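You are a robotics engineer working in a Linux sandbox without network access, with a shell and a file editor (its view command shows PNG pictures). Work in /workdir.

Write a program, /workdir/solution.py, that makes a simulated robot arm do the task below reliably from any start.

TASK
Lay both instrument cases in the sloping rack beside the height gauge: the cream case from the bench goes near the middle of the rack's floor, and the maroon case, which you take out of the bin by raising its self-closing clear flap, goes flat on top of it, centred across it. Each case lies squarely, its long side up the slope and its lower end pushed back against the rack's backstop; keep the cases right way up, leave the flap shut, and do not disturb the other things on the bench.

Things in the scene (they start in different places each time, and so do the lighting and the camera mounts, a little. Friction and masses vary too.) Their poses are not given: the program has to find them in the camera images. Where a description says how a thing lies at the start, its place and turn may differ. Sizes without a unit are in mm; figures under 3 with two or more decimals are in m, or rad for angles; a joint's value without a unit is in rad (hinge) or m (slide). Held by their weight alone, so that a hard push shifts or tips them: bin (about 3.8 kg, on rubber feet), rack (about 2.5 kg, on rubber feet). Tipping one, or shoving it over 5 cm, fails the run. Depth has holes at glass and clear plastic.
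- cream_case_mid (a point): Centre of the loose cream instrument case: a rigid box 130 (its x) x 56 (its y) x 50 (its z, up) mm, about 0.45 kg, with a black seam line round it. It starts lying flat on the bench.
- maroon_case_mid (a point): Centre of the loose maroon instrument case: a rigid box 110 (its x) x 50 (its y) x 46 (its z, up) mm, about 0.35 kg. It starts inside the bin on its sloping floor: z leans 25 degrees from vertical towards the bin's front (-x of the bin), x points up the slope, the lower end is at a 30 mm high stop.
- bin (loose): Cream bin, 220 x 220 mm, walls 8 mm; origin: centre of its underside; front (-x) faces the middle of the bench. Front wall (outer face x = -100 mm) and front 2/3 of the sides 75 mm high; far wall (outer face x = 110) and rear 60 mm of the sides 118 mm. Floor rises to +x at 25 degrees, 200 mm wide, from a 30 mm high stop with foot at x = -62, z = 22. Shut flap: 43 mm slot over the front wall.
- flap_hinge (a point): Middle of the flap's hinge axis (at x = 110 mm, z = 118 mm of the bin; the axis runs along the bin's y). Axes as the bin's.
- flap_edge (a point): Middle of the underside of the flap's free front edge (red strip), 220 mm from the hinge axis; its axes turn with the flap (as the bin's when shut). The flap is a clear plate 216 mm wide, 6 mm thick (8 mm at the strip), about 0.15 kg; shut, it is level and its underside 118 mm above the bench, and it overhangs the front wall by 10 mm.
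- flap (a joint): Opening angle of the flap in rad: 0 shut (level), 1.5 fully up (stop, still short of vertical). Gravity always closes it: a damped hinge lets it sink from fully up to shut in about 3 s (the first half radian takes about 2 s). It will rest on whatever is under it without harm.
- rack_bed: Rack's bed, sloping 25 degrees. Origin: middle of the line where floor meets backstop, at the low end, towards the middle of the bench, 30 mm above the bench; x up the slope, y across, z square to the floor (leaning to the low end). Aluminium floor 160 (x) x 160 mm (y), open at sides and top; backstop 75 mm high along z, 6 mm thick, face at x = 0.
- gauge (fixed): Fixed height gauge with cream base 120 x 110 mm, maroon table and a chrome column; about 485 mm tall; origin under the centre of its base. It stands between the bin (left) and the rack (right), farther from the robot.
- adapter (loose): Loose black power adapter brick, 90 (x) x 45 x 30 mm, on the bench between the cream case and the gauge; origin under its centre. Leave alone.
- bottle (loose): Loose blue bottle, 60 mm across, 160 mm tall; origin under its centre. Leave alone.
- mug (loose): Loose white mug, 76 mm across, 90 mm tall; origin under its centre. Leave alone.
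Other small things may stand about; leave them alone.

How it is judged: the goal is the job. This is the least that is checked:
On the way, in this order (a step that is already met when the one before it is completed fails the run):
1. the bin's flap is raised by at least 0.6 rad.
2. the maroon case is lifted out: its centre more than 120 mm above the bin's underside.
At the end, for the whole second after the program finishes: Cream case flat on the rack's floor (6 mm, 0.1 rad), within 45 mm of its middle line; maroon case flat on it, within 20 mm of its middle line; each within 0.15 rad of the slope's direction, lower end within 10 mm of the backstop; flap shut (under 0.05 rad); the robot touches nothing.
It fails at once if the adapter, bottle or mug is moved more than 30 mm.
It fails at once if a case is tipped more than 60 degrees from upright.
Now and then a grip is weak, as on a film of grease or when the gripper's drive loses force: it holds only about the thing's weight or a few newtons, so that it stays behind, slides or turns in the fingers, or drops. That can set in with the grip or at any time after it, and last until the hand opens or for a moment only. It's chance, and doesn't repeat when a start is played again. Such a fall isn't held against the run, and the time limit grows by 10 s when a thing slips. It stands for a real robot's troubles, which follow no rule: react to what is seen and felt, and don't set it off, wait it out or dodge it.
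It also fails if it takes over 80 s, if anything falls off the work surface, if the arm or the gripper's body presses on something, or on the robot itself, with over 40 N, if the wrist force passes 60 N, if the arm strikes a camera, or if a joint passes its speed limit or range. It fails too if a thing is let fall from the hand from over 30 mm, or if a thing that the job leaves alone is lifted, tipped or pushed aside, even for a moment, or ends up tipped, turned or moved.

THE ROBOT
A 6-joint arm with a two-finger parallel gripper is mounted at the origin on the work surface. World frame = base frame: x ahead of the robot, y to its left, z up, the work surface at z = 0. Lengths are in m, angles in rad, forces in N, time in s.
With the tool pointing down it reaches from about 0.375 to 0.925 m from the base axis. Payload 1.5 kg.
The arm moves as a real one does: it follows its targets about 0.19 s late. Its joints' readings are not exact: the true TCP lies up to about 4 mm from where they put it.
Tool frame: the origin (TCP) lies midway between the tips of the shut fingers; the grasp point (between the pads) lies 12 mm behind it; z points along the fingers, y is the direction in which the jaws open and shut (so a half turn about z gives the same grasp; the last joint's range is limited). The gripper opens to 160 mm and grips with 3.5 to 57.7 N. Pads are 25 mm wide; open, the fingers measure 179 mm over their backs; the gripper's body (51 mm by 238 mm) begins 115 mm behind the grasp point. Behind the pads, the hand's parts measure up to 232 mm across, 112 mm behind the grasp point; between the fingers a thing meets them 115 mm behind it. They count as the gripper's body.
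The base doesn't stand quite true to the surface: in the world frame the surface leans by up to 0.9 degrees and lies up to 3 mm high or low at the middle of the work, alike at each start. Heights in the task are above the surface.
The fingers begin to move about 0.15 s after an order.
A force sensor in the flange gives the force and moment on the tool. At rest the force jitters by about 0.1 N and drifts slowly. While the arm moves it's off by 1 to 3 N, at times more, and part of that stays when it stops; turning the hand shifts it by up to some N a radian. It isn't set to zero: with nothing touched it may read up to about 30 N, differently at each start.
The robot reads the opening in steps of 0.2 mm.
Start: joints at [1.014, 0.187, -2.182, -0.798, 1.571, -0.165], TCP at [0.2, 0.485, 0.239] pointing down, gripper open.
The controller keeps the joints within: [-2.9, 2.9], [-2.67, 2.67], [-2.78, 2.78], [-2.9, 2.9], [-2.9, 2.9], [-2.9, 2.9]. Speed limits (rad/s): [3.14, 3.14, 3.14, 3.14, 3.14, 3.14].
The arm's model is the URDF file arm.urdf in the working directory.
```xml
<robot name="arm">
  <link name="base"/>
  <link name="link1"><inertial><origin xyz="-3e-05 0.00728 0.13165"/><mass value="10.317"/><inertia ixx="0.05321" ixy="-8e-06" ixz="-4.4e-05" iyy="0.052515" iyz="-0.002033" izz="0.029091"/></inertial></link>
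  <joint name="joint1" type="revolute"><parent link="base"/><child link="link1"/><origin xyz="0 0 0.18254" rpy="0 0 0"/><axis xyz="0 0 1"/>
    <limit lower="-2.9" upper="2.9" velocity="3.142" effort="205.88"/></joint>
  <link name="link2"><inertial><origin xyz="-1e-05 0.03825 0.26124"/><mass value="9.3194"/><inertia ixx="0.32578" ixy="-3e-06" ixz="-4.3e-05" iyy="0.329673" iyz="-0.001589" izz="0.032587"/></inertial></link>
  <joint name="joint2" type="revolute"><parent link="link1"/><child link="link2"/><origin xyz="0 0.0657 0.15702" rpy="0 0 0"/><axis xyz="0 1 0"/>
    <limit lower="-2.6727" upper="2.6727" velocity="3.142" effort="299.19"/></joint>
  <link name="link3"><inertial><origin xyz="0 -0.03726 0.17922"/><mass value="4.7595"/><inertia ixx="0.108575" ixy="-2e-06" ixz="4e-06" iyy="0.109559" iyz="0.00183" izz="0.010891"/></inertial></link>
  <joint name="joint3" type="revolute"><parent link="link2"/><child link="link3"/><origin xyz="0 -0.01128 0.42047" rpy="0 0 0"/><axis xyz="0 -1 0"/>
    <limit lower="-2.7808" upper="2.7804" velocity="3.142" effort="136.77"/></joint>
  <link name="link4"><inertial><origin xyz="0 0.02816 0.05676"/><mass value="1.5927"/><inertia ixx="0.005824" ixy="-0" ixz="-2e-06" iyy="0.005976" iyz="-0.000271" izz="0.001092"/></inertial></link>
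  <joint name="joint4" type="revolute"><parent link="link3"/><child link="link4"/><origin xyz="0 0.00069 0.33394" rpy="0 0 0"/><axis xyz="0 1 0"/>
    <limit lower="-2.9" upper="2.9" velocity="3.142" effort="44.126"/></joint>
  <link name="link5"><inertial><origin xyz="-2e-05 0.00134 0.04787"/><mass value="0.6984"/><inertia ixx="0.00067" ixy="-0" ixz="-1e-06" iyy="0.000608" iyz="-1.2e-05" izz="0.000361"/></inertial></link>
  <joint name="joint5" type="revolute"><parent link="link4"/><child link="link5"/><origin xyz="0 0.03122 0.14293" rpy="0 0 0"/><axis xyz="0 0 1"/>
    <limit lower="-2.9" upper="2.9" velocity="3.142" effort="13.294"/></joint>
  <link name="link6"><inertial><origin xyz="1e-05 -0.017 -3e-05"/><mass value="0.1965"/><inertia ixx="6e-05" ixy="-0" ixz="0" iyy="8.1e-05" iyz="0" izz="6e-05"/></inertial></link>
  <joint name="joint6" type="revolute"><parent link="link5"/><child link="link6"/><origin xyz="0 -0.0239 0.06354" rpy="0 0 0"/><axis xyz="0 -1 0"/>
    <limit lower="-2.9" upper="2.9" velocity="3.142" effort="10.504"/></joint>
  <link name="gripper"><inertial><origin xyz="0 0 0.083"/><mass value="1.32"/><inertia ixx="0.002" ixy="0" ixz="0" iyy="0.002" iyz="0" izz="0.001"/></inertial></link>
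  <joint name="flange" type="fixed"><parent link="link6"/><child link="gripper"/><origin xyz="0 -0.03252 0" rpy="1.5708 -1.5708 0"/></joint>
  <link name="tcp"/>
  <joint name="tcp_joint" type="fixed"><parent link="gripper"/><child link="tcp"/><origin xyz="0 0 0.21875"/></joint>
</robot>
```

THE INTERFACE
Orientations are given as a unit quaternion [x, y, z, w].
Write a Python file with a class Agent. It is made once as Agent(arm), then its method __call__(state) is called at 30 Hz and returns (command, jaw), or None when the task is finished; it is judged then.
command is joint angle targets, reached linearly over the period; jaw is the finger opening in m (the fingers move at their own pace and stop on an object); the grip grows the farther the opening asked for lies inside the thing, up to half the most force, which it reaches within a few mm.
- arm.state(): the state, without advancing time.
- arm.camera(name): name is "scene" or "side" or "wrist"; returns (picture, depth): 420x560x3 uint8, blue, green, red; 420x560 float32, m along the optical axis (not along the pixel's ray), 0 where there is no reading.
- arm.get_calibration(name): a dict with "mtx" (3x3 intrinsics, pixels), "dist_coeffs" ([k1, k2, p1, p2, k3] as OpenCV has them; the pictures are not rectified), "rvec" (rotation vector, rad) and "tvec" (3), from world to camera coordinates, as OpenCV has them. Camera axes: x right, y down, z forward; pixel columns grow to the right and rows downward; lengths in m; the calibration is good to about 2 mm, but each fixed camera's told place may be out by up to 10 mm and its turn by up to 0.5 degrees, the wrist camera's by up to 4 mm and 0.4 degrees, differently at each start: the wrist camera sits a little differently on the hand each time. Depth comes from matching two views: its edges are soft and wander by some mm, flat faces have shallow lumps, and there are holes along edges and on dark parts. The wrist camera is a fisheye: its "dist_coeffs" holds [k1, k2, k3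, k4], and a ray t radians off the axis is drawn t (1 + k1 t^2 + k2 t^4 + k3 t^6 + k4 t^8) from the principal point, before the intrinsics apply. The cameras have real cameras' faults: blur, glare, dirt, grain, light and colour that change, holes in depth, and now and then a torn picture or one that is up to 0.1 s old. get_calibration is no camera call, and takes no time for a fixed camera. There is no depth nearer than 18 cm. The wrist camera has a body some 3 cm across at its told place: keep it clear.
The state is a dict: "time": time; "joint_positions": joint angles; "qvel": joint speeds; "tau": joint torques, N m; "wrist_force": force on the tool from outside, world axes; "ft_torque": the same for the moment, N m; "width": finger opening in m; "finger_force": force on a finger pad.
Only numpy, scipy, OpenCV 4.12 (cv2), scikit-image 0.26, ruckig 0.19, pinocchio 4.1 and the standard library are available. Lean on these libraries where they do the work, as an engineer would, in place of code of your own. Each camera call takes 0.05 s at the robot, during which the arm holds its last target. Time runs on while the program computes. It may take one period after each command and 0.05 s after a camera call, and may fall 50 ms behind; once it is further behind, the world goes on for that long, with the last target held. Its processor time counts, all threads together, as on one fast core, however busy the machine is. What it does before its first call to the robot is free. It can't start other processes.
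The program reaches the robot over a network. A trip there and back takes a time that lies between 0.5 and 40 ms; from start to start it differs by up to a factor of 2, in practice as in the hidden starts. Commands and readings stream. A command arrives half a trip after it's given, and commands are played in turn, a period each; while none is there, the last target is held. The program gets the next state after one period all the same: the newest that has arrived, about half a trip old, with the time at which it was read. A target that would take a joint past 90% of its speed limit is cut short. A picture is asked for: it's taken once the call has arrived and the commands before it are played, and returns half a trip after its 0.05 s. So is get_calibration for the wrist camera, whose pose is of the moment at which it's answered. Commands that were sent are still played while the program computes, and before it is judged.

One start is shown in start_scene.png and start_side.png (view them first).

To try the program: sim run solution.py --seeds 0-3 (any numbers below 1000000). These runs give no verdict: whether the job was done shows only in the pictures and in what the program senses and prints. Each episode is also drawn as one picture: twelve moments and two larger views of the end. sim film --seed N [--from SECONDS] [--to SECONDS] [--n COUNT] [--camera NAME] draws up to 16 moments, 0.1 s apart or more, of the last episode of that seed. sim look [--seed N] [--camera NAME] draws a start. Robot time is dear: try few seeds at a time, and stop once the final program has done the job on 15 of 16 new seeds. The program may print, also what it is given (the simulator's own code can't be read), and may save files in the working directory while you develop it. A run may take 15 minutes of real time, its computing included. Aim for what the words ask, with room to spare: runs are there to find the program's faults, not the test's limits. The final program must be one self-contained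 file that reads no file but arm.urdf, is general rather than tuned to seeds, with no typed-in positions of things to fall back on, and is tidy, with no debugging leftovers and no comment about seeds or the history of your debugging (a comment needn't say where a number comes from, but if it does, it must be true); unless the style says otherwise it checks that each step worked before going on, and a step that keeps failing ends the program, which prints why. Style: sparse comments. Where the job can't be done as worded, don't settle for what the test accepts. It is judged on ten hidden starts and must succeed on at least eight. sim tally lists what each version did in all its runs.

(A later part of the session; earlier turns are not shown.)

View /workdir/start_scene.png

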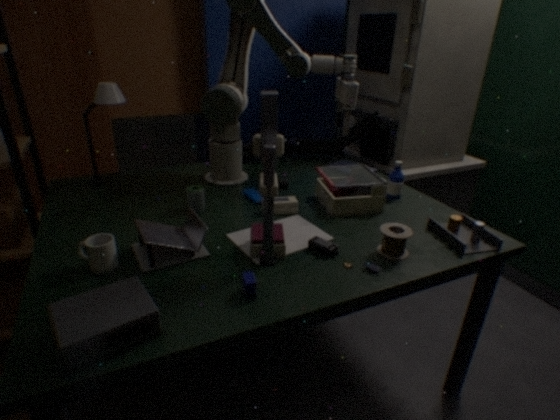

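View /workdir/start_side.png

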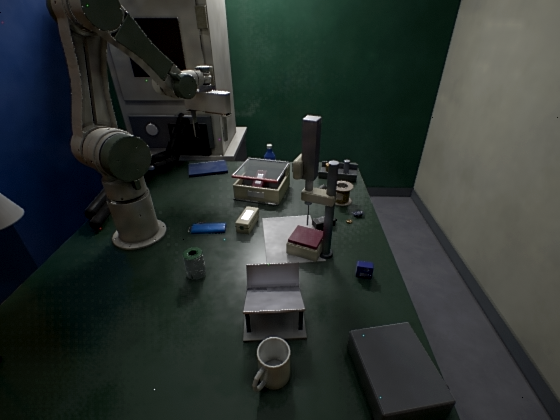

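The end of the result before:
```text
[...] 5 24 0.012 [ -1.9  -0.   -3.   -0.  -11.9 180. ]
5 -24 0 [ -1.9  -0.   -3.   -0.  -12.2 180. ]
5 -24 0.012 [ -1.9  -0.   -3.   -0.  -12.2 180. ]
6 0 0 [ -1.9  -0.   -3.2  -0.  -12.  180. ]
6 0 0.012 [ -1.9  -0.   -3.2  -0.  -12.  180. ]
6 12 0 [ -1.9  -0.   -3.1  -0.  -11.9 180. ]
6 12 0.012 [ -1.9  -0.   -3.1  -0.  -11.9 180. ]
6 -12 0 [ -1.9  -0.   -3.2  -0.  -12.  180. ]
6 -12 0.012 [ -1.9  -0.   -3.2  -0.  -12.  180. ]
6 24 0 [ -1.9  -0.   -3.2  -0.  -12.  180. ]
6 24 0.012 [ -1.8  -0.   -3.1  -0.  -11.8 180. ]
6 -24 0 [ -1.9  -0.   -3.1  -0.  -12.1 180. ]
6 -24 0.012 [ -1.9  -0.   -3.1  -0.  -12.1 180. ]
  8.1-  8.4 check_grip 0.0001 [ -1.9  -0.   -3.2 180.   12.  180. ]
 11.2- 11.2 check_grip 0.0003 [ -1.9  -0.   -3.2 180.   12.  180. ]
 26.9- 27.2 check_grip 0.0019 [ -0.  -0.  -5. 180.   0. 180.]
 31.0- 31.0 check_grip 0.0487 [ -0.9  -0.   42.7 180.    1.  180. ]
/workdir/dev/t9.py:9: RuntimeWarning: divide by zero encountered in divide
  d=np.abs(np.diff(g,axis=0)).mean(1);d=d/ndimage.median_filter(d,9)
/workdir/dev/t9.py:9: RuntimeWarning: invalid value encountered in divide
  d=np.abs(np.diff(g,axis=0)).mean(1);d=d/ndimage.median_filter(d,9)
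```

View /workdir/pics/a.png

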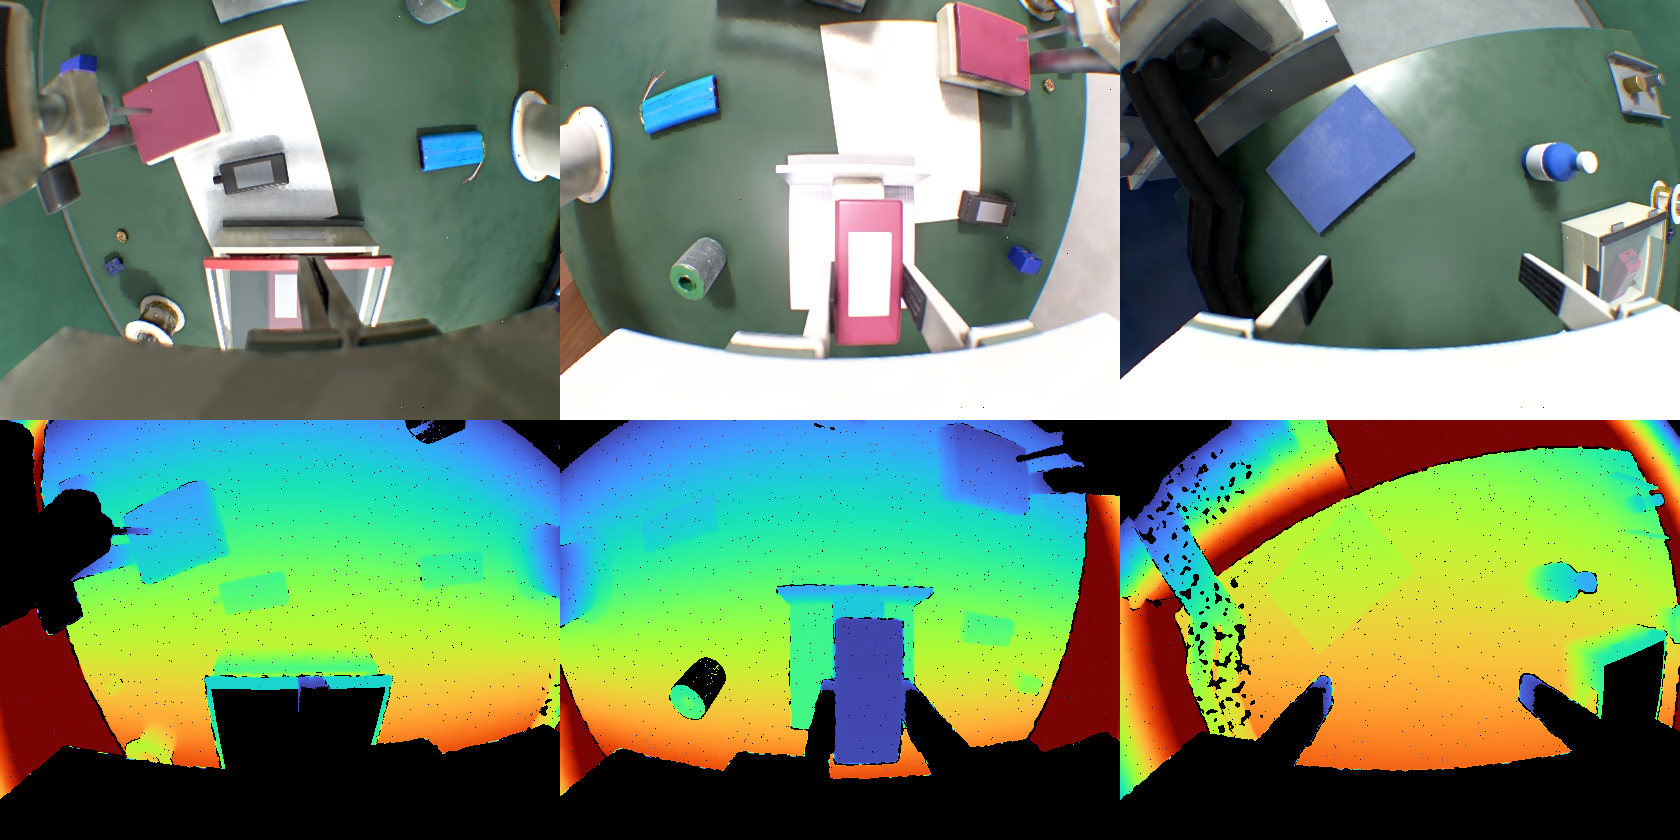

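```bash
cd /workdir; cat -n solution.py | sed -n '95,470p'
```

```bash
cd /workdir; cat -n solution.py | sed -n '470,960p'; awk 'length>120{print FILENAME": "FNR}' solution.py
```

```text
    95	
    96	
    97	def robust_fit(terms, values, scale):
    98	    """Linear fit that ignores outliers; the last term is the constant."""
    99	    start = np.r_[np.zeros(terms.shape[1] - 1), np.median(values)]
   100	    return least_squares(lambda k: terms @ k - values, start, jac=lambda k: terms.copy(), loss="cauchy", f_scale=scale).x
   101	
   102	
   103	def fit_plane(points):
   104	    """A frame in the best plane through the points, with z on the plane's upper side."""
   105	    axes = np.linalg.eigh(np.cov(points.T))[1]
   106	    normal = axes[:, 0] * np.sign(axes[2, 0])
   107	    pose = np.eye(4)
   108	    pose[:3] = np.c_[axes[:, 2], np.cross(normal, axes[:, 2]), normal, points.mean(0)]
   109	    return pose
   110	
   111	
   112	# ---------------------------------------------------------------- the things
   113	
   114	class Case:
   115	    def __init__(self, name, size, redness):
   116	        self.name, self.redness = name, redness
   117	        self.size = np.array(size) / 1000
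   118	        self.solid = np.array([[-self.size / 2, self.size / 2]])
   119	        self.corners = np.array(list(itertools.product((-0.5, 0.5), repeat=3))) * self.size
   120	        self.pose = None
   121	
   122	    def lowest(self, pose):
   123	        return to_world(pose, self.corners)[:, 2].min()
   124	
   125	
   126	SLOPE = np.radians(25)
   127	FLAP_RIM = boxes((-110, -96, -108, 108, 118, 126), (96, 110, -108, 108, 118, 126),
   128	                 (-96, 96, -108, -100, 118, 125), (-96, 96, 100, 108, 118, 125))
   129	FLAP_PLATE = boxes((-110, 110, -108, 108, 118, 126))
   130	BIN_WALLS = boxes((-100, -92, -108, 108, 15, 75), (102, 110, -108, 108, 15, 118),
   131	                  (-92, 102, -108, -100, 15, 75), (-92, 102, 100, 108, 15, 75),
   132	                  (50, 102, -108, -100, 75, 118), (50, 102, 100, 108, 75, 118))
   133	BIN_BULK = boxes((-110, 110, -110, 110, 0, 126))
   134	SLOT = boxes((-150, -70, -92, 92, 86, 108))
   135	RACK_BED = boxes((0, 160, -80, 80, -6, 0), (-6, 0, -80, 80, 0, 75))
   136	HINGE = np.array([0.110, 0.0, 0.118])
   137	FLAP_LENGTH = 0.220
   138	FRONT_WALL_TOP = 0.075
   139	FLAP_OVERHANG = 0.010
   140	
   141	# marks: parts that the cameras see well; void: space that must be empty; stance: the frame of one that
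   142	# stands at the origin; facing: the heading of an x axis that points away from the middle of the bench.
   143	Fixture = namedtuple("Fixture", "name solid marks void stance facing")
   144	BIN = Fixture("bin", np.vstack([FLAP_RIM, BIN_WALLS]),
   145	              np.vstack([FLAP_RIM, boxes((-100, -92, -108, 108, 25, 75))]),
   146	              boxes((-60, 60, -70, 70, 120, 126)), frame(), np.pi / 2)
   147	RACK = Fixture("rack", RACK_BED, RACK_BED, boxes((40, 160, -80, 80, 25, 30)),
   148	               frame((0, 0, 0.030), pitch=-SLOPE), -np.pi / 2)
   149	
   150	
   151	# ---------------------------------------------------------------- perception
   152	
   153	def pixel_rays(calibration, fisheye, shape=(420, 560)):
   154	    """The ray through each pixel, scaled to unit depth."""
   155	    pixels = np.indices(shape)[::-1].reshape(2, -1).T.astype(np.float32)[:, None]
   156	    undistort = cv2.fisheye.undistortPoints if fisheye else cv2.undistortPoints
   157	    flat = undistort(pixels, np.asarray(calibration["mtx"], float), np.asarray(calibration["dist_coeffs"], float))
   158	    return np.dstack([flat.reshape(*shape, 2), np.ones(shape)]).astype(np.float32)
   159	
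   160	
   161	class View:
   162	    """A depth picture as world points with normals; `valid` leaves out the smeared pixels at edges."""
   163	
   164	    def __init__(self, picture, depth, calibration, rays, correction=0.0):
   165	        turn = cv2.Rodrigues(np.asarray(calibration["rvec"], float))[0]
   166	        eye = correction - turn.T @ np.ravel(calibration["tvec"])
   167	        depth = np.where(depth > 0, depth, cv2.medianBlur(depth, 3))
   168	        depth = np.where(depth > 0, cv2.bilateralFilter(depth, 7, 0.003, 2.0), 0)
   169	        sight = cv2.transform(rays * depth[..., None], turn.T)
   170	        reach = np.linalg.norm(sight, axis=2)
   171	        normals = np.cross(cv2.Sobel(sight, -1, 0, 1), cv2.Sobel(sight, -1, 1, 0))
   172	        self.picture = picture
   173	        self.grid = sight + eye.astype(np.float32)
   174	        self.normals = normals / (np.linalg.norm(normals, axis=2, keepdims=True) + 1e-12)
   175	        self.read = (depth > 0) & (self.grid[..., 2] > -0.04) & (reach < 2.0)
   176	        self.valid = cv2.erode(self.read.view(np.uint8), np.ones((3, 3), np.uint8)) > 0
   177	        self.valid &= -np.einsum("ijk,ijk->ij", self.normals, sight) > 0.25 * reach
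   178	        self.points = self.grid[self.valid]
   179	
   180	
   181	def bench_frame(view):
   182	    """The frame that lies in the bench's surface at the robot's base."""
   183	    points = view.points[::13].astype(float)
   184	    points = points[(np.abs(points[:, 2]) < 0.035) & (points[:, 0] > 0.15) & (np.linalg.norm(points, axis=1) < 0.95)]
   185	    if len(points) < 100:
   186	        raise Trouble("the bench is not in the picture")
   187	    a, b, c = robust_fit(np.c_[points[:, :2], np.ones(len(points))], points[:, 2], 0.002)
   188	    return frame((0, 0, c), pitch=-a, roll=b)
   189	
   190	
   191	def search(fixture, points, cell=0.01):
   192	    """Pose of a fixture among points in the bench's frame, to within a cell."""
   193	    low, shape, margin = np.array([0.1, -0.8, 0.0]), np.array([100, 160, 16]), 20
   194	    cells = np.round((points - low) / cell).astype(int)
   195	    empty = np.ones(shape, bool)
   196	    empty[tuple(cells[((cells >= (0, 0, 2)) & (cells < shape)).all(1)].T)] = False
   197	    near = np.exp(-0.5 * ndimage.distance_transform_edt(empty) ** 2).astype(np.float32).transpose(2, 0, 1).copy()
   198	    marks, void = fill(fixture.marks, 0.025), fill(fixture.void, 0.025)
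   199	    weights = np.r_[np.full(len(marks), 1 / len(marks)), np.full(len(void), -0.3 / len(void))].astype(np.float32)
   200	    nx, ny = shape[:2] - 2 * margin
   201	    best, pose = 0.55, None
   202	    for yaw in fixture.facing + np.radians(np.arange(-60, 61, 5)):
   203	        stance = frame(yaw=yaw) @ fixture.stance
   204	        offsets = np.round(to_world(stance, np.vstack([marks, void])) / cell).astype(int) + (margin, margin, 0)
   205	        score = sum(weight * near[k, i:i + nx, j:j + ny] for (i, j, k), weight in zip(offsets, weights))
   206	        i, j = np.unravel_index(score.argmax(), score.shape)
   207	        if score[i, j] > best:
   208	            best, pose = score[i, j], shifted(stance, low + cell * np.array([i + margin, j + margin, 0]))
   209	    if pose is None:
   210	        raise Trouble(f"the {fixture.name} is not to be seen")
   211	    return pose
   212	
   213	
   214	def refine(fixture, pose, view):
   215	    """Fit a fixture to a view, matching each point to the faces that point its way."""
   216	    nearby = view.valid & (np.abs(view.grid - pose[:3, 3].astype(np.float32)).max(2) < 0.2)
   217	    stride = nearby.sum() // 12000 + 1
   218	    points, normals = view.grid[nearby][::stride], view.normals[nearby][::stride]
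   219	    solid, fitted = fixture.solid, pose
   220	    for gate in (0.015, 0.006):
   221	        local = to_local(fitted, points)
   222	        close = np.flatnonzero(distance(solid, local) < gate)
   223	        if len(close) < 60:
   224	            raise Trouble(f"too little of the {fixture.name} is in view")
   225	        close = close[::len(close) // 700 + 1]
   226	        local, facing = local[close], normals[close] @ fitted[:3, :3]
   227	        rows, axis = np.arange(len(close)), np.abs(facing).argmax(1)
   228	        faces = solid[:, (facing[rows, axis] > 0).astype(int), axis]
   229	
   230	        def misfit(step):
   231	            moved = to_local(frame(step[:3], *step[3:]), local)
   232	            foot = np.clip(moved, solid[:, :1], solid[:, 1:])
   233	            foot[:, rows, axis] = faces
   234	            gaps = moved - foot
   235	            return np.r_[gaps[(gaps ** 2).sum(2).argmin(0), rows].ravel(), 0.3 * step[:3], 0.05 * step[3:]]
   236	
   237	        step = least_squares(misfit, np.zeros(6), loss="cauchy", f_scale=gate / 4,
   238	                             x_scale=[1, 1, 1, 10, 10, 10], max_nfev=12, ftol=1e-3).x
   239	        fitted = fitted @ frame(step[:3], *step[3:])
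   240	    change = relative(pose, fitted)
   241	    if np.linalg.norm(change[:3, 3]) > 0.03 or tilt(change) > 0.07:
   242	        raise Trouble(f"the {fixture.name} does not fit the picture")
   243	    return fitted
   244	
   245	
   246	def camera_offset(view, tool, width):
   247	    """How far the wrist camera misplaces the open fingers' pads, in the tool's frame."""
   248	    points = to_local(tool, view.points)
   249	    inward = -np.sign(points[:, 1]) * (view.normals[view.valid] @ tool[:3, 1])
   250	    near = (np.abs(points[:, [0, 2]] + (0, 0.015)) < 0.022).all(1) & (np.abs(np.abs(points[:, 1]) - width / 2) < 0.01)
   251	    pads = [points[near & (inward > 0.8) & (side * points[:, 1] > 0)] for side in (1, -1)]
   252	    if min(map(len, pads)) < 15:
   253	        return np.zeros(3)
   254	    return np.array([np.mean([np.percentile(pad[:, 0], (3, 97)) for pad in pads]),
   255	                     np.mean([np.median(pad[:, 1]) for pad in pads]), 0.0])
   256	
   257	
   258	def top_faces(view, bench):
   259	    """The flat, roughly level patches of a view, as (frame at the centre with x along, sides, redness)."""
   260	    height = cv2.transform(view.grid, np.linalg.inv(bench)[2:3])
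   261	    smooth = cv2.blur(view.normals, (3, 3))
   262	    flat = view.valid & (height > 0.025) & (height < 0.2) & (smooth[..., 2] > 0.55)
   263	    labels, _ = ndimage.label(flat & (np.linalg.norm(smooth, axis=2) > 0.97))
   264	    counts, windows = np.bincount(labels.ravel())[1:], ndimage.find_objects(labels)
   265	    taken = np.zeros(labels.shape, bool)
   266	    for index in np.argsort(-counts)[:np.sum(counts > 120)]:
   267	        window = tuple(slice(max(side.start - 60, 0), side.stop + 60) for side in windows[index])
   268	        seed, grid, normals = labels[window] == index + 1, view.grid[window], smooth[window]
   269	        if taken[window][seed].mean() > 0.5:
   270	            continue
   271	        alignment = normals @ np.median(normals[seed], axis=0)
   272	        aligned, crossing = alignment > 0.9, view.valid[window] & (alignment < 0.45)
   273	        inliers = seed & aligned
   274	        for _ in range(2):
   275	            if inliers.sum() < 80:
   276	                break
   277	            top = fit_plane(grid[inliers])
   278	            level = view.read[window] & ~crossing & (np.abs(cv2.transform(grid, np.linalg.inv(top)[2:3])) < 0.0035)
   279	            parts, _ = ndimage.label(cv2.morphologyEx(level.view(np.uint8), cv2.MORPH_OPEN, np.ones((3, 3), np.uint8)))
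   280	            patch = np.isin(parts, np.unique(parts[inliers & (parts > 0)]))
   281	            inliers = patch & aligned
   282	        if inliers.sum() >= 80:
   283	            taken[window] |= patch
   284	            centre, sides, angle = cv2.minAreaRect(to_local(top, grid[patch])[:, :2].astype(np.float32))
   285	            blue, green, red = cv2.blur(view.picture[window], (3, 3))[inliers].T + 1.0
   286	            redness = np.percentile((red + blue - 2 * green) / (red + green + blue), 90)
   287	            yield top @ frame((*centre, 0), np.radians(angle + 90 * (sides[0] < sides[1]))), np.sort(sides)[::-1], redness
   288	
   289	
   290	def find_case(case, view, bench, others):
   291	    """Pose of the case's centre, from the patch that best matches its top face, or None.
   292	
   293	    `others` are points of the other things: the case cannot be where they are.
   294	    """
   295	    best, found = 0.010, None
   296	    core = case.solid + [[0.008, 0.008, 0.008], [-0.008, -0.008, 0.005]]
   297	    for top, sides, redness in top_faces(view, bench):
   298	        pose = top @ frame((0, 0, -case.size[2] / 2))
   299	        error = np.abs(sides - case.size[:2] + 0.002).max()
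   300	        if (error < best and case.redness[0] < redness < case.redness[1]
   301	                and case.lowest(relative(bench, pose)) > -0.008
   302	                and np.sum(distance(core, to_local(pose, others)) == 0) < 10):
   303	            best, found = error, pose
   304	    return found
   305	
   306	
   307	def grip_seen(case, grip, tool, view):
   308	    """The held case's pose in the tool's frame, corrected for any sliding and turning of its top face.
   309	
   310	    A case that has not slid may be too near for depth; the expected grip then stands.
   311	    """
   312	    top = grip @ frame((0, 0, case.size[2] / 2))
   313	    points = to_local(tool @ top, view.points)
   314	    mine = distance(np.array([[(-0.035, -0.017, -0.032), (0.035, 0.017, 0.02)]]), points) == 0
   315	    points = points[mine & (view.normals[view.valid] @ (tool @ top)[:3, 2] > 0.7)]
   316	    if len(points) < 150 or np.ptp(points[:, 0]) < 0.012:
   317	        return grip
   318	    slope, height = robust_fit(np.c_[points[:, 0], np.ones(len(points))], points[:, 2], 0.001)
   319	    pads = grip.copy()
   320	    pads[:3, 3] = 0, 0, -PAD_CENTRE
   321	    turned = pads @ frame(pitch=-np.arctan(slope)) @ relative(pads, grip)
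   322	    slide = to_local(turned, to_world(top, height * UP))[2] - case.size[2] / 2
   323	    return turned @ frame((0, 0, slide))
   324	
   325	
   326	# ---------------------------------------------------------------- the arm
   327	
   328	JAW_OPEN = 0.160
   329	PAD_CENTRE = 0.012
   330	FINGER_HALF_WIDTH = 0.0125
   331	HAND = boxes((-26, 26, -119, 119, -220, -124), (-32, 32, -32, 32, -320, -220), (55, 92, -41, -4, -217, -181))
   332	LINK4 = boxes((-42, 42, -100, 70, -42, 42), (-38, 38, -7, 69, 0, 207))
   333	JOINT_LOW = np.array([-2.85, -2.6, -2.73, -2.55, 0.3, -2.85])
   334	JOINT_HIGH = np.array([2.85, 2.6, -0.3, 1.5, 2.84, 2.85])
   335	
   336	
   337	def fingers(opening):
   338	    half = 500 * opening
   339	    return boxes((-13, 13, half, half + 10, -124, 0), (-13, 13, -half - 10, -half, -124, 0))
   340	
   341	
   342	def hand_pose(position, yaw=0.0, lean=0.0):
   343	    """A downward hand with its camera side heading `yaw`, leaning towards that side."""
   344	    return frame(position, yaw, lean, np.pi)
   345	
   346	
   347	def to_coordinates(tool):
   348	    """Position, lean and turn of the hand: straight lines in these keep the last joint off its limits."""
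   349	    back = -tool[:3, 2]
   350	    lean = np.array([-back[1], back[0], 0]) / np.sinc(np.arccos(np.clip(back[2], -1, 1)) / np.pi)
   351	    ahead = pin.exp3(-lean) @ tool[:3, 0]
   352	    bearing = np.arctan2(tool[1, 3], tool[0, 3])
   353	    turn = bearing + (np.arctan2(ahead[1], ahead[0]) - bearing + np.pi) % (2 * np.pi) - np.pi
   354	    return np.r_[tool[:3, 3], lean[:2], turn]
   355	
   356	
   357	def to_poses(coordinates):
   358	    poses = np.tile(np.eye(4), (len(coordinates), 1, 1))
   359	    lean = Rotation.from_rotvec(np.c_[coordinates[:, 3:5], np.zeros(len(poses))])
   360	    turn = Rotation.from_euler("xz", np.c_[np.full(len(poses), np.pi), coordinates[:, 5]])
   361	    poses[:, :3, :3], poses[:, :3, 3] = (lean * turn).as_matrix(), coordinates[:, :3]
   362	    return poses
   363	
   364	
   365	def sample_path(knots, speed, period):
   366	    """Coordinates along straight legs between knots, each at its speed (m/s; turning counts as distance)."""
   367	    legs = np.diff(knots, axis=0)
   368	    lengths = np.max([np.linalg.norm(legs[:, :3], axis=1), 0.28 * np.linalg.norm(legs[:, 3:5], axis=1),
   369	                      0.2 * np.abs(legs[:, 5])], axis=0)
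   370	    times = np.r_[0, np.cumsum(lengths / speed + 1e-6)]
   371	    samples = np.linspace(0, times[-1], int(np.ceil(times[-1] / period)) + 1)
   372	    return np.array([np.interp(samples, times, column) for column in knots.T]).T
   373	
   374	
   375	class Kinematics:
   376	    def __init__(self):
   377	        self.model = pin.buildModelFromUrdf("arm.urdf")
   378	        self.data = self.model.createData()
   379	        self.tcp = self.model.getFrameId("tcp")
   380	
   381	    def forward(self, q):
   382	        pin.framesForwardKinematics(self.model, self.data, q)
   383	        return self.data.oMf[self.tcp].homogeneous
   384	
   385	    def inverse(self, pose, q=None):
   386	        """Elbow-up joint angles for a tool pose, or None if it is out of reach."""
   387	        if q is None:
   388	            bearing = np.arctan2(pose[1, 3], pose[0, 3])
   389	            q = np.array([bearing, 0.3, -2.1, -0.83, np.pi / 2, bearing - to_coordinates(pose)[5]])
   390	        goal = pin.SE3(pose)
   391	        for _ in range(25):
   392	            pin.framesForwardKinematics(self.model, self.data, q)
   393	            error = pin.log6(self.data.oMf[self.tcp].actInv(goal)).vector
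   394	            if error @ error < 1e-10:
   395	                return q if ((q > JOINT_LOW) & (q < JOINT_HIGH)).all() else None
   396	            step = np.linalg.solve(pin.computeFrameJacobian(self.model, self.data, q, self.tcp), error)
   397	            q = q + step / max(1.0, np.abs(step).max() / 0.4)
   398	        return None
   399	
   400	    def crowding(self, poses, obstacles, opening, load=None):
   401	        """For each tool pose: 0 with room to spare, rising to 1 at contact or out of reach."""
   402	        q, poses = None, np.array(poses)
   403	        links, crowding = poses.copy(), np.ones(len(poses))
   404	        for i, pose in enumerate(poses):
   405	            q = self.inverse(pose, q)
   406	            if q is not None:
   407	                links[i] = self.data.oMi[4].homogeneous
   408	                crowding[i] = max(0.6 - 5 * np.minimum(q - JOINT_LOW, JOINT_HIGH - q).min(), 0)
   409	        parts = [(poses, HAND, 0.04), (links, LINK4, 0.04), (poses, fingers(opening), 0.014)]
   410	        if load:
   411	            parts.append((poses @ load.grip, load.case.solid, 0.035))
   412	            crowding = np.maximum(crowding, np.interp([tilt(pose) for pose in poses @ load.grip], (0.6, 0.9), (0, 1)))
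   413	        for frames, solid, room in parts:
   414	            low, high = solid[:, 0].min(0), solid[:, 1].max(0)
   415	            centres = frames[:, :3, :3] @ ((low + high) / 2) + frames[:, :3, 3]
   416	            groups = obstacles.query_ball_point(centres, np.linalg.norm(high - low) / 2 + room, return_sorted=False)
   417	            for i, group in enumerate(groups):
   418	                if group:
   419	                    gap = distance(solid, to_local(frames[i], obstacles.data[group])).min()
   420	                    crowding[i] = max(crowding[i], 1 - gap / room)
   421	        return crowding
   422	
   423	
   424	class Load(namedtuple("Load", "case grip")):
   425	    """A case and its pose in the tool's frame."""
   426	
   427	    def clear_of(self, grasp):
   428	        """The grasp drawn back until the fingertips are well behind the case."""
   429	        return backed_off(grasp, 0.025 - self.case.lowest(self.grip))
   430	
   431	
   432	class Robot:
   433	    """Motion, gripping and sensing."""
   434	
   435	    def __init__(self, arm):
   436	        self.arm = arm
   437	        self.kinematics = Kinematics()
   438	        self.rays = {}
   439	        self.state = arm.state()
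   440	        self.q = np.array(self.state["joint_positions"])
   441	        self.target = self.kinematics.forward(self.q)
   442	        self.jaw = JAW_OPEN
   443	        self.load = None
   444	        self.camera_offset = np.zeros(3)
   445	
   446	    @property
   447	    def tool(self):
   448	        return self.kinematics.forward(np.asarray(self.state["joint_positions"]))
   449	
   450	    def step(self, pose=None):
   451	        if pose is not None:
   452	            q = self.kinematics.inverse(pose, self.q)
   453	            if q is None:
   454	                raise Trouble("a pose is out of reach")
   455	            self.q, self.target = q, pose
   456	        yield self.q, self.jaw
   457	        if self.load and self.state["width"] < self.load.case.size[1] - 0.008:
   458	            name, self.load = self.load.case.name, None
   459	            raise Trouble(f"the {name} slipped out of the fingers")
   460	
   461	    def wait(self, seconds):
   462	        for _ in range(round(seconds / DT)):
   463	            yield from self.step()
   464	
   465	    def settle(self):
   466	        yield from self.wait(0.2)
   467	        for _ in range(20):
   468	            if np.abs(self.state["qvel"]).max() < 0.015:
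   469	                break
   470	            yield from self.step()
```

```text
   470	            yield from self.step()
   471	
   472	    def move(self, waypoints, speed, ramp=0.4, limit=15.0):
   473	        """Go through the waypoints with rounded corners; back away if the wrist force changes by `limit`."""
   474	        path = sample_path(np.array([to_coordinates(pose) for pose in (self.target, *waypoints)]), speed, DT)
   475	        window = np.hanning(round(ramp / DT) + 2)[1:-1]
   476	        path = np.pad(path, ((len(window) // 2,) * 2, (0, 0)), "edge")
   477	        poses = to_poses(ndimage.convolve1d(path, window / window.sum(), axis=0, mode="nearest"))
   478	        rest = self.state["wrist_force"]
   479	        for i, pose in enumerate(poses):
   480	            yield from self.step(pose)
   481	            change = self.state["wrist_force"] - rest
   482	            rest = rest + 0.04 * change
   483	            if np.linalg.norm(change) > limit:
   484	                yield from self.move([poses[max(i - 16, 0)]], 0.6, ramp=0.1, limit=np.inf)
   485	                yield from self.settle()
   486	                raise Bump("the hand bumped into something")
   487	
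   488	    def touch(self, direction, travel, press=4.0, speed=0.010):
   489	        """Creep along a direction until pushed back with `press` N; returns whether that happened."""
   490	        forces = []
   491	        for _ in range(4):
   492	            yield from self.step()
   493	            forces.append(self.state["wrist_force"] @ direction)
   494	        start, rest, lag = self.target, np.mean(forces), round(0.23 / DT)
   495	        count = int(travel / (speed * DT))
   496	        for i in range(1, count + lag):
   497	            yield from self.step(shifted(start, direction * speed * DT * min(i, count)))
   498	            forces.append(self.state["wrist_force"] @ direction)
   499	            if rest - np.mean(forces[-2:]) > press:
   500	                yield from self.step(shifted(start, direction * speed * DT * (i - lag - 2)))
   501	                yield from self.wait(0.3)
   502	                return True
   503	        return False
   504	
   505	    def open(self, width):
   506	        self.load, self.jaw = None, width
   507	        for _ in range(75):
   508	            if abs(self.state["width"] - width) < 0.002:
   509	                return
   510	            yield from self.step()
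   511	        raise Trouble("the fingers are blocked")
   512	
   513	    def close(self, load):
   514	        self.jaw = load.case.size[1] - 0.02
   515	        widths = []
   516	        for _ in range(60):
   517	            yield from self.step()
   518	            widths.append(self.state["width"])
   519	            if len(widths) > 10 and np.ptp(widths[-4:]) < 0.0003:
   520	                break
   521	        if abs(widths[-1] - load.case.size[1]) > 0.005:
   522	            raise Trouble(f"the fingers did not close on the {load.case.name}")
   523	        self.load = load
   524	
   525	    def snap(self, camera):
   526	        picture, depth = self.arm.camera(camera)
   527	        calibration = self.arm.get_calibration(camera)
   528	        if camera not in self.rays:
   529	            self.rays[camera] = pixel_rays(calibration, camera == "wrist")
   530	        correction = -self.tool[:3, :3] @ self.camera_offset if camera == "wrist" else 0.0
   531	        return View(picture, depth, calibration, self.rays[camera], correction)
   532	
   533	    def look(self, interpret, tries=3):
   534	        """Hold still and return what `interpret` makes of a wrist view; a bad picture is retaken."""
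   535	        yield from self.settle()
   536	        for remaining in reversed(range(tries)):
   537	            try:
   538	                return interpret(self.snap("wrist"))
   539	            except Trouble:
   540	                if not remaining:
   541	                    raise
   542	            yield from self.step()
   543	
   544	
   545	# ---------------------------------------------------------------- the job
   546	
   547	FREE_SPEED = 0.38
   548	CARRY_SPEED = 0.26
   549	NEAR_SPEED = 0.13
   550	GRIP_DEPTH = 0.016
   551	GRIP_PITCHES = np.radians([0, 12, -12, 18, -18, 24, -24, 35, -35, 45, -45, 55, -55, 62, -62])
   552	TRIAL_LIFT = 0.018
   553	CARRY_HEIGHT = 0.135
   554	FLAP_RAISED = 1.42
   555	HOLD_LEAN = np.radians(25)
   556	MOST_CROWDING = 0.85
   557	ATTEMPTS = 4
   558	OVERVIEWS = [hand_pose((0.41, y, 0.38), lean=-0.14) for y in (0.03, -0.2, 0.25)]
   559	
   560	Plan = namedtuple("Plan", "grasp opening load reverse")
   561	Route = namedtuple("Route", "cost squeeze knots")
   562	
   563	
   564	class Agent:
   565	    def __init__(self, arm):
   566	        self.robot = Robot(arm)
   567	        self.crowding = self.robot.kinematics.crowding
   568	        self.cream = Case("cream case", (130, 56, 50), redness=(-1.0, 0.13))
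   569	        self.maroon = Case("maroon case", (110, 50, 46), redness=(0.07, 1.0))
   570	        self.bench = self.bin = self.rack = self.clutter = None
   571	        self.commands = self.run()
   572	
   573	    def __call__(self, state):
   574	        self.robot.state = state
   575	        return next(self.commands, None)
   576	
   577	    def run(self):
   578	        try:
   579	            yield from self.survey()
   580	            attempts = {self.cream: 0, self.maroon: 0}
   581	            while case := next((case for case in attempts if self.misplacement(case)), None):
   582	                attempts[case] += 1
   583	                if attempts[case] > ATTEMPTS:
   584	                    raise Failure(f"the {case.name} is still not in place: {self.misplacement(case)}")
   585	                yield from self.stow(case)
   586	            yield from self.travel(OVERVIEWS[0])
   587	            yield from self.robot.look(self.check_flap, tries=8)
   588	            print("Both cases are in the rack and the flap is shut.")
   589	        except (Failure, Trouble) as reason:
   590	            print(f"Stopped: {reason}.")
   591	
   592	    # Finding things
   593	
   594	    def survey(self):
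   595	        """Map the bench: tall things from the fixed cameras, then everything from above."""
   596	        robot = self.robot
   597	        robot.camera_offset = camera_offset(robot.snap("wrist"), robot.tool, robot.state["width"])
   598	        views = [robot.snap(camera) for camera in ("scene", "side")]
   599	        distant = np.vstack([to_local(bench_frame(view), view.points) for view in views])
   600	        distant = distant[(distant[:, 2] > 0.015) & (distant[:, 2] < 0.55) & (np.abs(distant[:, :2]).max(1) < 0.95)]
   601	        joints = [robot.tool[:3, 3]] + [robot.kinematics.data.oMi[i].translation for i in (6, 4, 3, 2, 1)]
   602	        skeleton = np.vstack([np.linspace(a, b, 12) for a, b in zip(joints, joints[1:])])
   603	        tall = thin(distant[(distant[:, 2] > 0.14) & (distant[:, 0] > 0)], 0.012, 2)
   604	        tall = tall[KDTree(skeleton).query(tall)[0] > 0.17]
   605	        pedestal = np.array([(0.1 * np.cos(a), 0.1 * np.sin(a), z)
   606	                             for a in np.linspace(-1.5, 1.5, 13) for z in np.linspace(0, 0.42, 15)])
   607	        self.clutter = np.vstack([tall, pedestal])
   608	
   609	        def interpret(view):
   610	            self.bench = bench_frame(view)
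   611	            seen = to_local(self.bench, view.grid[view.read])
   612	            seen = np.vstack([seen[seen[:, 2] > 0.015], distant])
   613	            self.bin, self.rack = (refine(fixture, self.bench @ search(fixture, seen), view) for fixture in (BIN, RACK))
   614	            self.cream.pose = find_case(self.cream, view, self.bench, self.obstacles(self.cream).data)
   615	            points = view.points[to_local(self.bench, view.points)[:, 2] > 0.015]
   616	            points = thin(points[np.linalg.norm(points, axis=1) < 0.95], 0.008, 2)
   617	            points = points[distance(fingers(JAW_OPEN), to_local(robot.tool, points)) > 0.05]
   618	            for solid, pose in ((BIN_BULK, self.bin), (RACK_BED, self.rack)):
   619	                points = points[distance(solid, to_local(pose, points)) > 0.015]
   620	            return points
   621	
   622	        low = yield from self.look_around(interpret)
   623	        if self.cream.pose is None:
   624	            yield from self.seek(self.cream)
   625	        low = low[distance(self.cream.solid, to_local(self.cream.pose, low)) > 0.012]
   626	        self.clutter = np.vstack([self.clutter, low])
   627	
   628	    def sight_rack(self, view):
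   629	        """Refit the rack to a view; the cases that lie in it go along."""
   630	        rack = refine(RACK, self.rack, view)
   631	        for case in (self.cream, self.maroon):
   632	            if self.in_rack(case.pose):
   633	                case.pose = rack @ relative(self.rack, case.pose)
   634	        self.rack = rack
   635	        return view
   636	
   637	    def sight_bin(self, view):
   638	        """Refit the bin to a view; returns the points of anything that lies in the slot under the flap."""
   639	        self.bin = refine(BIN, self.bin, view)
   640	        return thin(view.points[distance(SLOT, to_local(self.bin, view.points)) == 0], 0.008, 6)
   641	
   642	    def spot(self, case, view):
   643	        pose = find_case(case, view, self.bench, self.obstacles(case, flap_shut=False).data)
   644	        if pose is None:
   645	            raise Trouble(f"the {case.name} is not to be seen")
   646	        if self.in_rack(pose):
   647	            self.sight_rack(view)
   648	        case.pose = pose
   649	
   650	    def seek(self, case, places=OVERVIEWS):
   651	        """Look for a case from above. A maroon case that is nowhere to be seen is taken to be under the flap."""
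   652	        def interpret(view):
   653	            if case is self.maroon:
   654	                with suppress(Trouble):
   655	                    self.spot(self.cream, view)
   656	            self.spot(case, view)
   657	
   658	        try:
   659	            yield from self.look_around(interpret, places)
   660	        except Trouble:
   661	            if case is self.cream:
   662	                raise Failure("the cream case is nowhere to be seen lying the right way up") from None
   663	
   664	    def look_around(self, interpret, places=OVERVIEWS):
   665	        """What `interpret` makes of the view from the first place where it succeeds."""
   666	        for place in places:
   667	            yield from self.travel(place, jaw=JAW_OPEN)
   668	            try:
   669	                return (yield from self.robot.look(interpret, tries=2))
   670	            except Trouble:
   671	                if place is places[-1]:
   672	                    raise
   673	
   674	    def check_flap(self, view):
   675	        points = view.grid[view.read]
   676	        strip = points[distance(FLAP_RIM[:1], to_local(self.bin, points)) < 0.02]
   677	        if len(strip) < 50 or np.percentile(to_local(bench_frame(view), strip)[:, 2], 75) > FLAP_RIM[0, 1, 2] + 0.006:
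   678	            raise Trouble("the flap is not shut")
   679	
   680	    # Keeping clear
   681	
   682	    def obstacles(self, without=None, flap_shut=True):
   683	        solids = [(RACK_BED, self.rack), (BIN_WALLS, self.bin)] + [(FLAP_PLATE, self.bin)] * flap_shut
   684	        solids += [(case.solid, case.pose) for case in (self.cream, self.maroon) if case is not without]
   685	        return KDTree(np.vstack([self.clutter] + [to_world(pose, fill(solid, 0.012))
   686	                                                  for solid, pose in solids if pose is not None]))
   687	
   688	    def in_bin(self, pose, ceiling=0.34):
   689	        return self.bin is not None and (np.abs(to_local(self.bin, pose[:3, 3])) < (0.12, 0.11, ceiling)).all()
   690	
   691	    def in_rack(self, pose):
   692	        return pose is not None and (np.abs(to_local(self.rack, pose[:3, 3]) - (0.07, 0, 0.05)) < 0.08).all()
   693	
   694	    def route(self, goal, opening, without=None):
   695	        """Waypoints to a goal, drawn in towards the base and raised as far as the obstacles demand."""
   696	        start, load = self.robot.target, self.robot.load
   697	        leaving_bin = self.in_bin(start) and not self.in_bin(goal)
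   698	        obstacles = self.obstacles(load.case if load else without, flap_shut=not leaving_bin)
   699	        first = start
   700	        if leaving_bin:
   701	            first = shifted(start, -self.bin[:3, 0] * (to_local(self.bin, start[:3, 3])[0] + 0.14))
   702	
   703	        def via(pose, farthest, lowest):
   704	            underside = load.case.lowest(pose @ load.grip) if load else pose[2, 3]
   705	            return shifted(pose, (min(farthest - pose[0, 3], 0), 0, max(lowest - underside, 0)))
   706	
   707	        def assess(knots):
   708	            crowding = self.crowding(to_poses(sample_path(knots, 1.0, 0.025)), obstacles, opening, load)
   709	            runs_into = (crowding[1:] > MOST_CROWDING) & (crowding[:-1] <= MOST_CROWDING)
   710	            cost = np.sum(0.02 + crowding ** 2 + crowding ** 6) + 100 * runs_into.any()
   711	            return Route(cost, crowding.max() - max(crowding[0], crowding[-1], 0.3), knots)
   712	
   713	        best = None
   714	        for farthest, lowest in itertools.product((np.inf, 0.52, 0.47, 0.42, 0.38), (0.06, CARRY_HEIGHT, 0.19)):
   715	            waypoints = (start, via(first, farthest, lowest), via(goal, farthest, lowest), goal)
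   716	            option = assess(np.array([to_coordinates(pose) for pose in waypoints]))
   717	            best = option if best is None or option.cost < best.cost else best
   718	        # Where that is still tight, jiggle the middle of the route; the way out of the bin stays as it is.
   719	        best = best._replace(knots=np.insert(best.knots, 2, best.knots[1:3].mean(0), axis=0))
   720	        random = np.random.default_rng(0)
   721	        spread = np.array([0.03, 0.03, 0.03, 0.1, 0.1, 0.3])
   722	        for count in range(300):
   723	            if best.cost < 100 and (best.squeeze < 0.1 or count > 80):
   724	                break
   725	            knots = best.knots.copy()
   726	            knots[random.integers(1 + leaving_bin, 4)] += random.normal(0, spread) * (random.random(6) < 0.5)
   727	            if knots[1:4, 2].min() > 0.06:
   728	                best = min(best, assess(knots), key=lambda route: route.cost)
   729	        if best.cost >= 100:
   730	            raise Trouble("there is no clear way for the hand")
   731	        return to_poses(best.knots[1:])
   732	
   733	    def travel(self, goal, jaw=None, without=None):
   734	        robot = self.robot
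   735	        jaw = robot.jaw if jaw is None else jaw
   736	        waypoints = self.route(goal, max(jaw, robot.jaw), without)
   737	        robot.jaw = jaw
   738	        yield from robot.move(waypoints, CARRY_SPEED if robot.load else FREE_SPEED)
   739	
   740	    def roomiest(self, paths, opening, obstacles, patience=0.02):
   741	        """The path with the most room, each later one in the list being handicapped by `patience`."""
   742	        best, choice = np.inf, None
   743	        for rank, path in enumerate(paths):
   744	            if patience * rank < best:
   745	                crowding = self.crowding(path, obstacles, opening).max()
   746	                if crowding < MOST_CROWDING and crowding ** 2 + patience * rank < best:
   747	                    best, choice = crowding ** 2 + patience * rank, path
   748	        if choice is None:
   749	            raise Trouble("there is no room for the hand")
   750	        return choice
   751	
   752	    def vantage(self, grasp):
   753	        """A pose from which the wrist camera sees the whole of a case that could be held at `grasp`."""
   754	        options = [[shifted(backed_off(grasp, height), (-inward, 0, 0))]
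   755	                   for inward in (0, 0.03, 0.06) for height in (0.11, 0.085)]
   756	        return self.roomiest(options, JAW_OPEN, self.obstacles())[0]
   757	
   758	    # Where the cases belong
   759	
   760	    def seat(self, case, reverse=False):
   761	        x, _, z = case.size / 2
   762	        y = 0.0
   763	        if case is self.maroon:
   764	            y, z = relative(self.rack, self.cream.pose)[1, 3], z + self.cream.size[2]
   765	        return self.rack @ frame((x, y, z), yaw=np.pi * reverse)
   766	
   767	    def misplacement(self, case):
   768	        """What is wrong with how a case lies; empty when it is in its seat."""
   769	        if not self.in_rack(case.pose):
   770	            return "it is not in the rack"
   771	        error = relative(self.seat(case), case.pose)
   772	        checks = (("gap to the backstop", max(error[0, 3], 0), 0.006),
   773	                  ("side offset", error[1, 3], 0.025 if case is self.cream else 0.010),
   774	                  ("height", error[2, 3], 0.005), ("tilt", tilt(error), 0.07), ("skew", error[1, 0], 0.08))
   775	        return ", ".join(f"{name} {value:.3f}" for name, value, most in checks if abs(value) > most)
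   776	
   777	    def plan(self, case, in_bin=False):
   778	        """Choose a grip that leaves the hand room both where the case lies and in the rack."""
   779	        obstacles = self.obstacles(case, flap_shut=not in_bin)
   780	        turn_now = to_coordinates(self.robot.target)[5]
   781	        best, choice = np.inf, None
   782	        for pitch, side in itertools.product(GRIP_PITCHES, (0, np.pi)):
   783	            pads = hand_pose((0, 0, case.size[2] / 2 - GRIP_DEPTH), side, pitch)
   784	            hold = backed_off(pads, -PAD_CENTRE)
   785	            grasp, load = case.pose @ hold, Load(case, np.linalg.inv(hold))
   786	            turn = to_coordinates(grasp)[5]
   787	            base = abs(pitch) * 0.3 + abs(turn - turn_now) * 0.01
   788	            if in_bin:
   789	                # The camera keeps away from the flap, which meets an upright hand sooner than a leaning one.
   790	                camera, _, lean = relative(self.bin, grasp)[0, :3]
   791	                if camera > -0.3 or lean < -0.03:
   792	                    continue
   793	                base += max(0.2 - lean, 0)
   794	            if base > best:
   795	                continue
   796	            approach = [grasp, load.clear_of(grasp), shifted(grasp, 0.05 * UP)]
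   797	            tight, opening = min((max(self.crowding(approach, obstacles, case.size[1] + 2 * gap).max(), 1 - gap / 0.016),
   798	                                  case.size[1] + 2 * gap) for gap in (0.016, 0.012, 0.008))
   799	            for reverse in (False, True):
   800	                release = self.seat(case, reverse) @ hold
   801	                poses = [release, load.clear_of(release), self.above(release, load)]
   802	                snug = self.crowding(poses, obstacles, case.size[1] + 0.02).max()
   803	                cost = base + tight ** 2 + snug ** 2 + abs(to_coordinates(release)[5] - turn) * 0.015
   804	                if max(tight, snug) < MOST_CROWDING and cost < best:
   805	                    best, choice = cost, Plan(grasp, opening, load, reverse)
   806	        if choice is None:
   807	            raise Trouble(f"there is no room to grip the {case.name}")
   808	        return choice
   809	
   810	    def above(self, release, load):
   811	        """The pose over a release pose at which the held case clears the backstop."""
   812	        tool = shifted(release, 0.015 * self.rack[:3, 0])
   813	        return shifted(tool, UP * (CARRY_HEIGHT - load.case.lowest(relative(self.bench, tool @ load.grip))))
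   814	
   815	    # Handling the cases
   816	
   817	    def stow(self, case):
   818	        try:
   819	            under_flap = case.pose is None or self.in_bin(case.pose, ceiling=HINGE[2])
   820	            plan = yield from (self.pick_from_bin(case) if under_flap else self.pick(case))
   821	            yield from self.place(plan)
   822	            if fault := self.misplacement(case):
   823	                print(f"The {case.name} does not lie right: {fault}.")
   824	        except Trouble as trouble:
   825	            print(f"Trying again: {trouble}.")
   826	            yield from self.recover(case)
   827	
   828	    def recover(self, case):
   829	        robot = self.robot
   830	        if robot.load:
   831	            raise Failure(f"the {case.name} cannot be set down safely")
   832	        in_bin = self.in_bin(robot.target, ceiling=0.2)
   833	        case.pose = None
   834	        yield from robot.open(max(robot.jaw, case.size[1] + 0.016))
   835	        yield from robot.move([shifted(robot.target, UP * max(0.17 - robot.target[2, 3], 0.02))], NEAR_SPEED)
   836	        yield from self.seek(case, OVERVIEWS[:1] if in_bin else OVERVIEWS)
   837	
   838	    def pick(self, case):
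   839	        robot = self.robot
   840	        yield from self.travel(self.vantage(self.plan(case).grasp), jaw=JAW_OPEN)
   841	        yield from robot.look(lambda view: self.spot(case, view))
   842	        plan = self.plan(case)
   843	        yield from robot.open(plan.opening)
   844	        yield from self.travel(plan.load.clear_of(plan.grasp))
   845	        yield from robot.move([plan.grasp], NEAR_SPEED, limit=12.0)
   846	        yield from self.take(plan)
   847	        return plan
   848	
   849	    def take(self, plan):
   850	        """Close on the case and lift it a little; grip it afresh if it does not come along."""
   851	        robot, case = self.robot, plan.load.case
   852	        normal = case.pose[:3, 2]
   853	        lift = TRIAL_LIFT * (UP + normal) / np.linalg.norm(UP + normal)
   854	        for _ in range(3):
   855	            yield from robot.settle()
   856	            yield from robot.close(plan.load)
   857	            yield from robot.move([shifted(plan.grasp, lift)], 0.06, ramp=0.3)
   858	            if (yield from self.check_grip()) < 0.007:
   859	                return
   860	            print(f"The {case.name} slid in the fingers; gripping it again.")
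   861	            yield from robot.touch(-lift / TRIAL_LIFT, TRIAL_LIFT, speed=0.015)
   862	            yield from robot.open(plan.opening)
   863	            yield from robot.move([plan.grasp], 0.06, limit=12.0)
   864	        raise Trouble(f"the {case.name} keeps sliding in the fingers")
   865	
   866	    def check_grip(self, view=None):
   867	        """Update how the case sits in the fingers; returns how far its corners have moved there."""
   868	        robot = self.robot
   869	        view = view or (yield from robot.look(lambda view: view))
   870	        case, grip = robot.load
   871	        seen = grip_seen(case, grip, robot.tool, view)
   872	        moved = np.linalg.norm(to_world(seen, case.corners) - to_world(grip, case.corners), axis=1).max()
   873	        if moved > 0.004:
   874	            robot.load = Load(case, seen)
   875	        return moved
   876	
   877	    def flap_arc(self, lean, side, yaw):
   878	        """Tool poses that bring the shut fingertips under the flap's edge and then swing it up."""
   879	        overlap = 0.016
   880	        steepness = np.tan(lean) * np.cos(yaw)
   881	        height = (HINGE[2] - overlap / steepness + FRONT_WALL_TOP + (overlap - FLAP_OVERHANG) * steepness) / 2
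   882	        under = FLAP_LENGTH - overlap + 0.0095 * abs(np.sin(yaw))
   883	        tips = [(under + 0.028, height - HINGE[2], 0), (under, height - HINGE[2], 0)]
   884	        for angle in np.linspace(0, FLAP_RAISED, 11):
   885	            radius = np.interp(angle, (0.4, 1.0), (under, FLAP_LENGTH - 0.032))
   886	            tips.append((radius * np.cos(angle), radius * np.sin(angle), angle))
   887	        poses = []
   888	        for ahead, up, angle in tips:
   889	            aside = np.interp(angle, (0.6, FLAP_RAISED), (1, 0))
   890	            corner = hand_pose(HINGE + (-ahead, side * aside, up), np.pi + yaw * aside,
   891	                               np.interp(angle, (0.15, 1.0), (lean, HOLD_LEAN)))
   892	            poses.append(self.bin @ corner @ frame((FINGER_HALF_WIDTH, 0, 0)))
   893	        return poses
   894	
   895	    def pick_from_bin(self, case):
   896	        """Swing the flap up with the fingertips, look under it, and reach the case before it has sunk."""
   897	        robot = self.robot
   898	        sides = (0, 0.04, -0.04, 0.07, -0.07, 0.088, -0.088)
   899	        lookouts = [[self.bin @ hand_pose((-0.14, 1.6 * side, 0.19), np.pi, lean)]
   900	                    for side in sides for lean in (0.35, 0.2)]
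   901	        yield from self.travel(self.roomiest(lookouts, 0.0, self.obstacles())[0], jaw=0.0)
   902	        in_slot = yield from robot.look(self.sight_bin)
   903	        slants = np.radians([(50, 0), (50, 17), (43, 0), (43, 17), (50, 32), (37, 0), (43, 32), (37, 17), (48, 40)])
   904	        arcs = [self.flap_arc(lean, side, np.copysign(yaw, -side)) for lean, yaw in slants for side in sides]
   905	        arc = self.roomiest(arcs, 0.0, KDTree(np.vstack([self.clutter, in_slot])), patience=0.006)
   906	        yield from self.travel(arc[0])
   907	        yield from robot.open(0.0)
   908	        yield from robot.move(arc[1:2], 0.08, ramp=0.3, limit=10.0)
   909	        yield from robot.wait(0.1)
   910	        yield from robot.move(arc[2:], np.interp(range(len(arc) - 2), (0, 3), (0.1, 0.25)), limit=14.0)
   911	        robot.jaw = case.size[1] + 0.032
   912	        yield from robot.look(lambda view: self.spot(case, view))
   913	        plan = self.plan(case, in_bin=True)
   914	        yield from robot.open(plan.opening)
   915	        yield from robot.move([plan.load.clear_of(plan.grasp), plan.grasp], np.array([0.45, 0.17]), ramp=0.3)
   916	        yield from self.take(plan)
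   917	        below_wall = FRONT_WALL_TOP - case.lowest(relative(self.bin, robot.target @ robot.load.grip))
   918	        yield from robot.move([shifted(robot.target, UP * (below_wall + 0.035))], NEAR_SPEED)
   919	        return plan
   920	
   921	    def release_pose(self, plan):
   922	        case, grip = self.robot.load
   923	        return self.seat(case, plan.reverse) @ np.linalg.inv(grip)
   924	
   925	    def place(self, plan):
   926	        """Carry the held case to its seat, feel for the backstop and the floor, let go and look."""
   927	        robot, case = self.robot, plan.load.case
   928	        case.pose = None
   929	        for remaining in reversed(range(3)):
   930	            try:
   931	                yield from self.travel(self.above(self.release_pose(plan), robot.load))
   932	                view = yield from robot.look(self.sight_rack)
   933	                moved = yield from self.check_grip(view)
   934	                along, _, normal = self.rack[:3, :3].T
   935	                gap, drop = 0.007 + 0.6 * moved, 0.006 + 0.2 * moved
   936	                hover = shifted(self.release_pose(plan), gap * along + drop * normal)
   937	                yield from robot.move([self.above(self.release_pose(plan), robot.load), hover], NEAR_SPEED, limit=12.0)
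   938	                break
   939	            except Bump:
   940	                if not remaining:
   941	                    raise
   942	                yield from self.check_grip()
   943	        yield from robot.settle()
   944	        yield from robot.touch(-along, 2 * gap)
   945	        if not (yield from robot.touch(-normal, drop + 0.012, speed=0.007)):
   946	            print(f"The {case.name} was not felt to land.")
   947	        grasp = robot.target
   948	        yield from robot.open(case.size[1] + 0.02)
   949	        yield from robot.move([plan.load.clear_of(grasp)], NEAR_SPEED, limit=12.0)
   950	        yield from self.travel(self.vantage(grasp), jaw=JAW_OPEN)
   951	        yield from robot.open(JAW_OPEN)
   952	        yield from robot.look(lambda view: self.spot(case, view))
solution.py: 100
solution.py: 287
solution.py: 797
```

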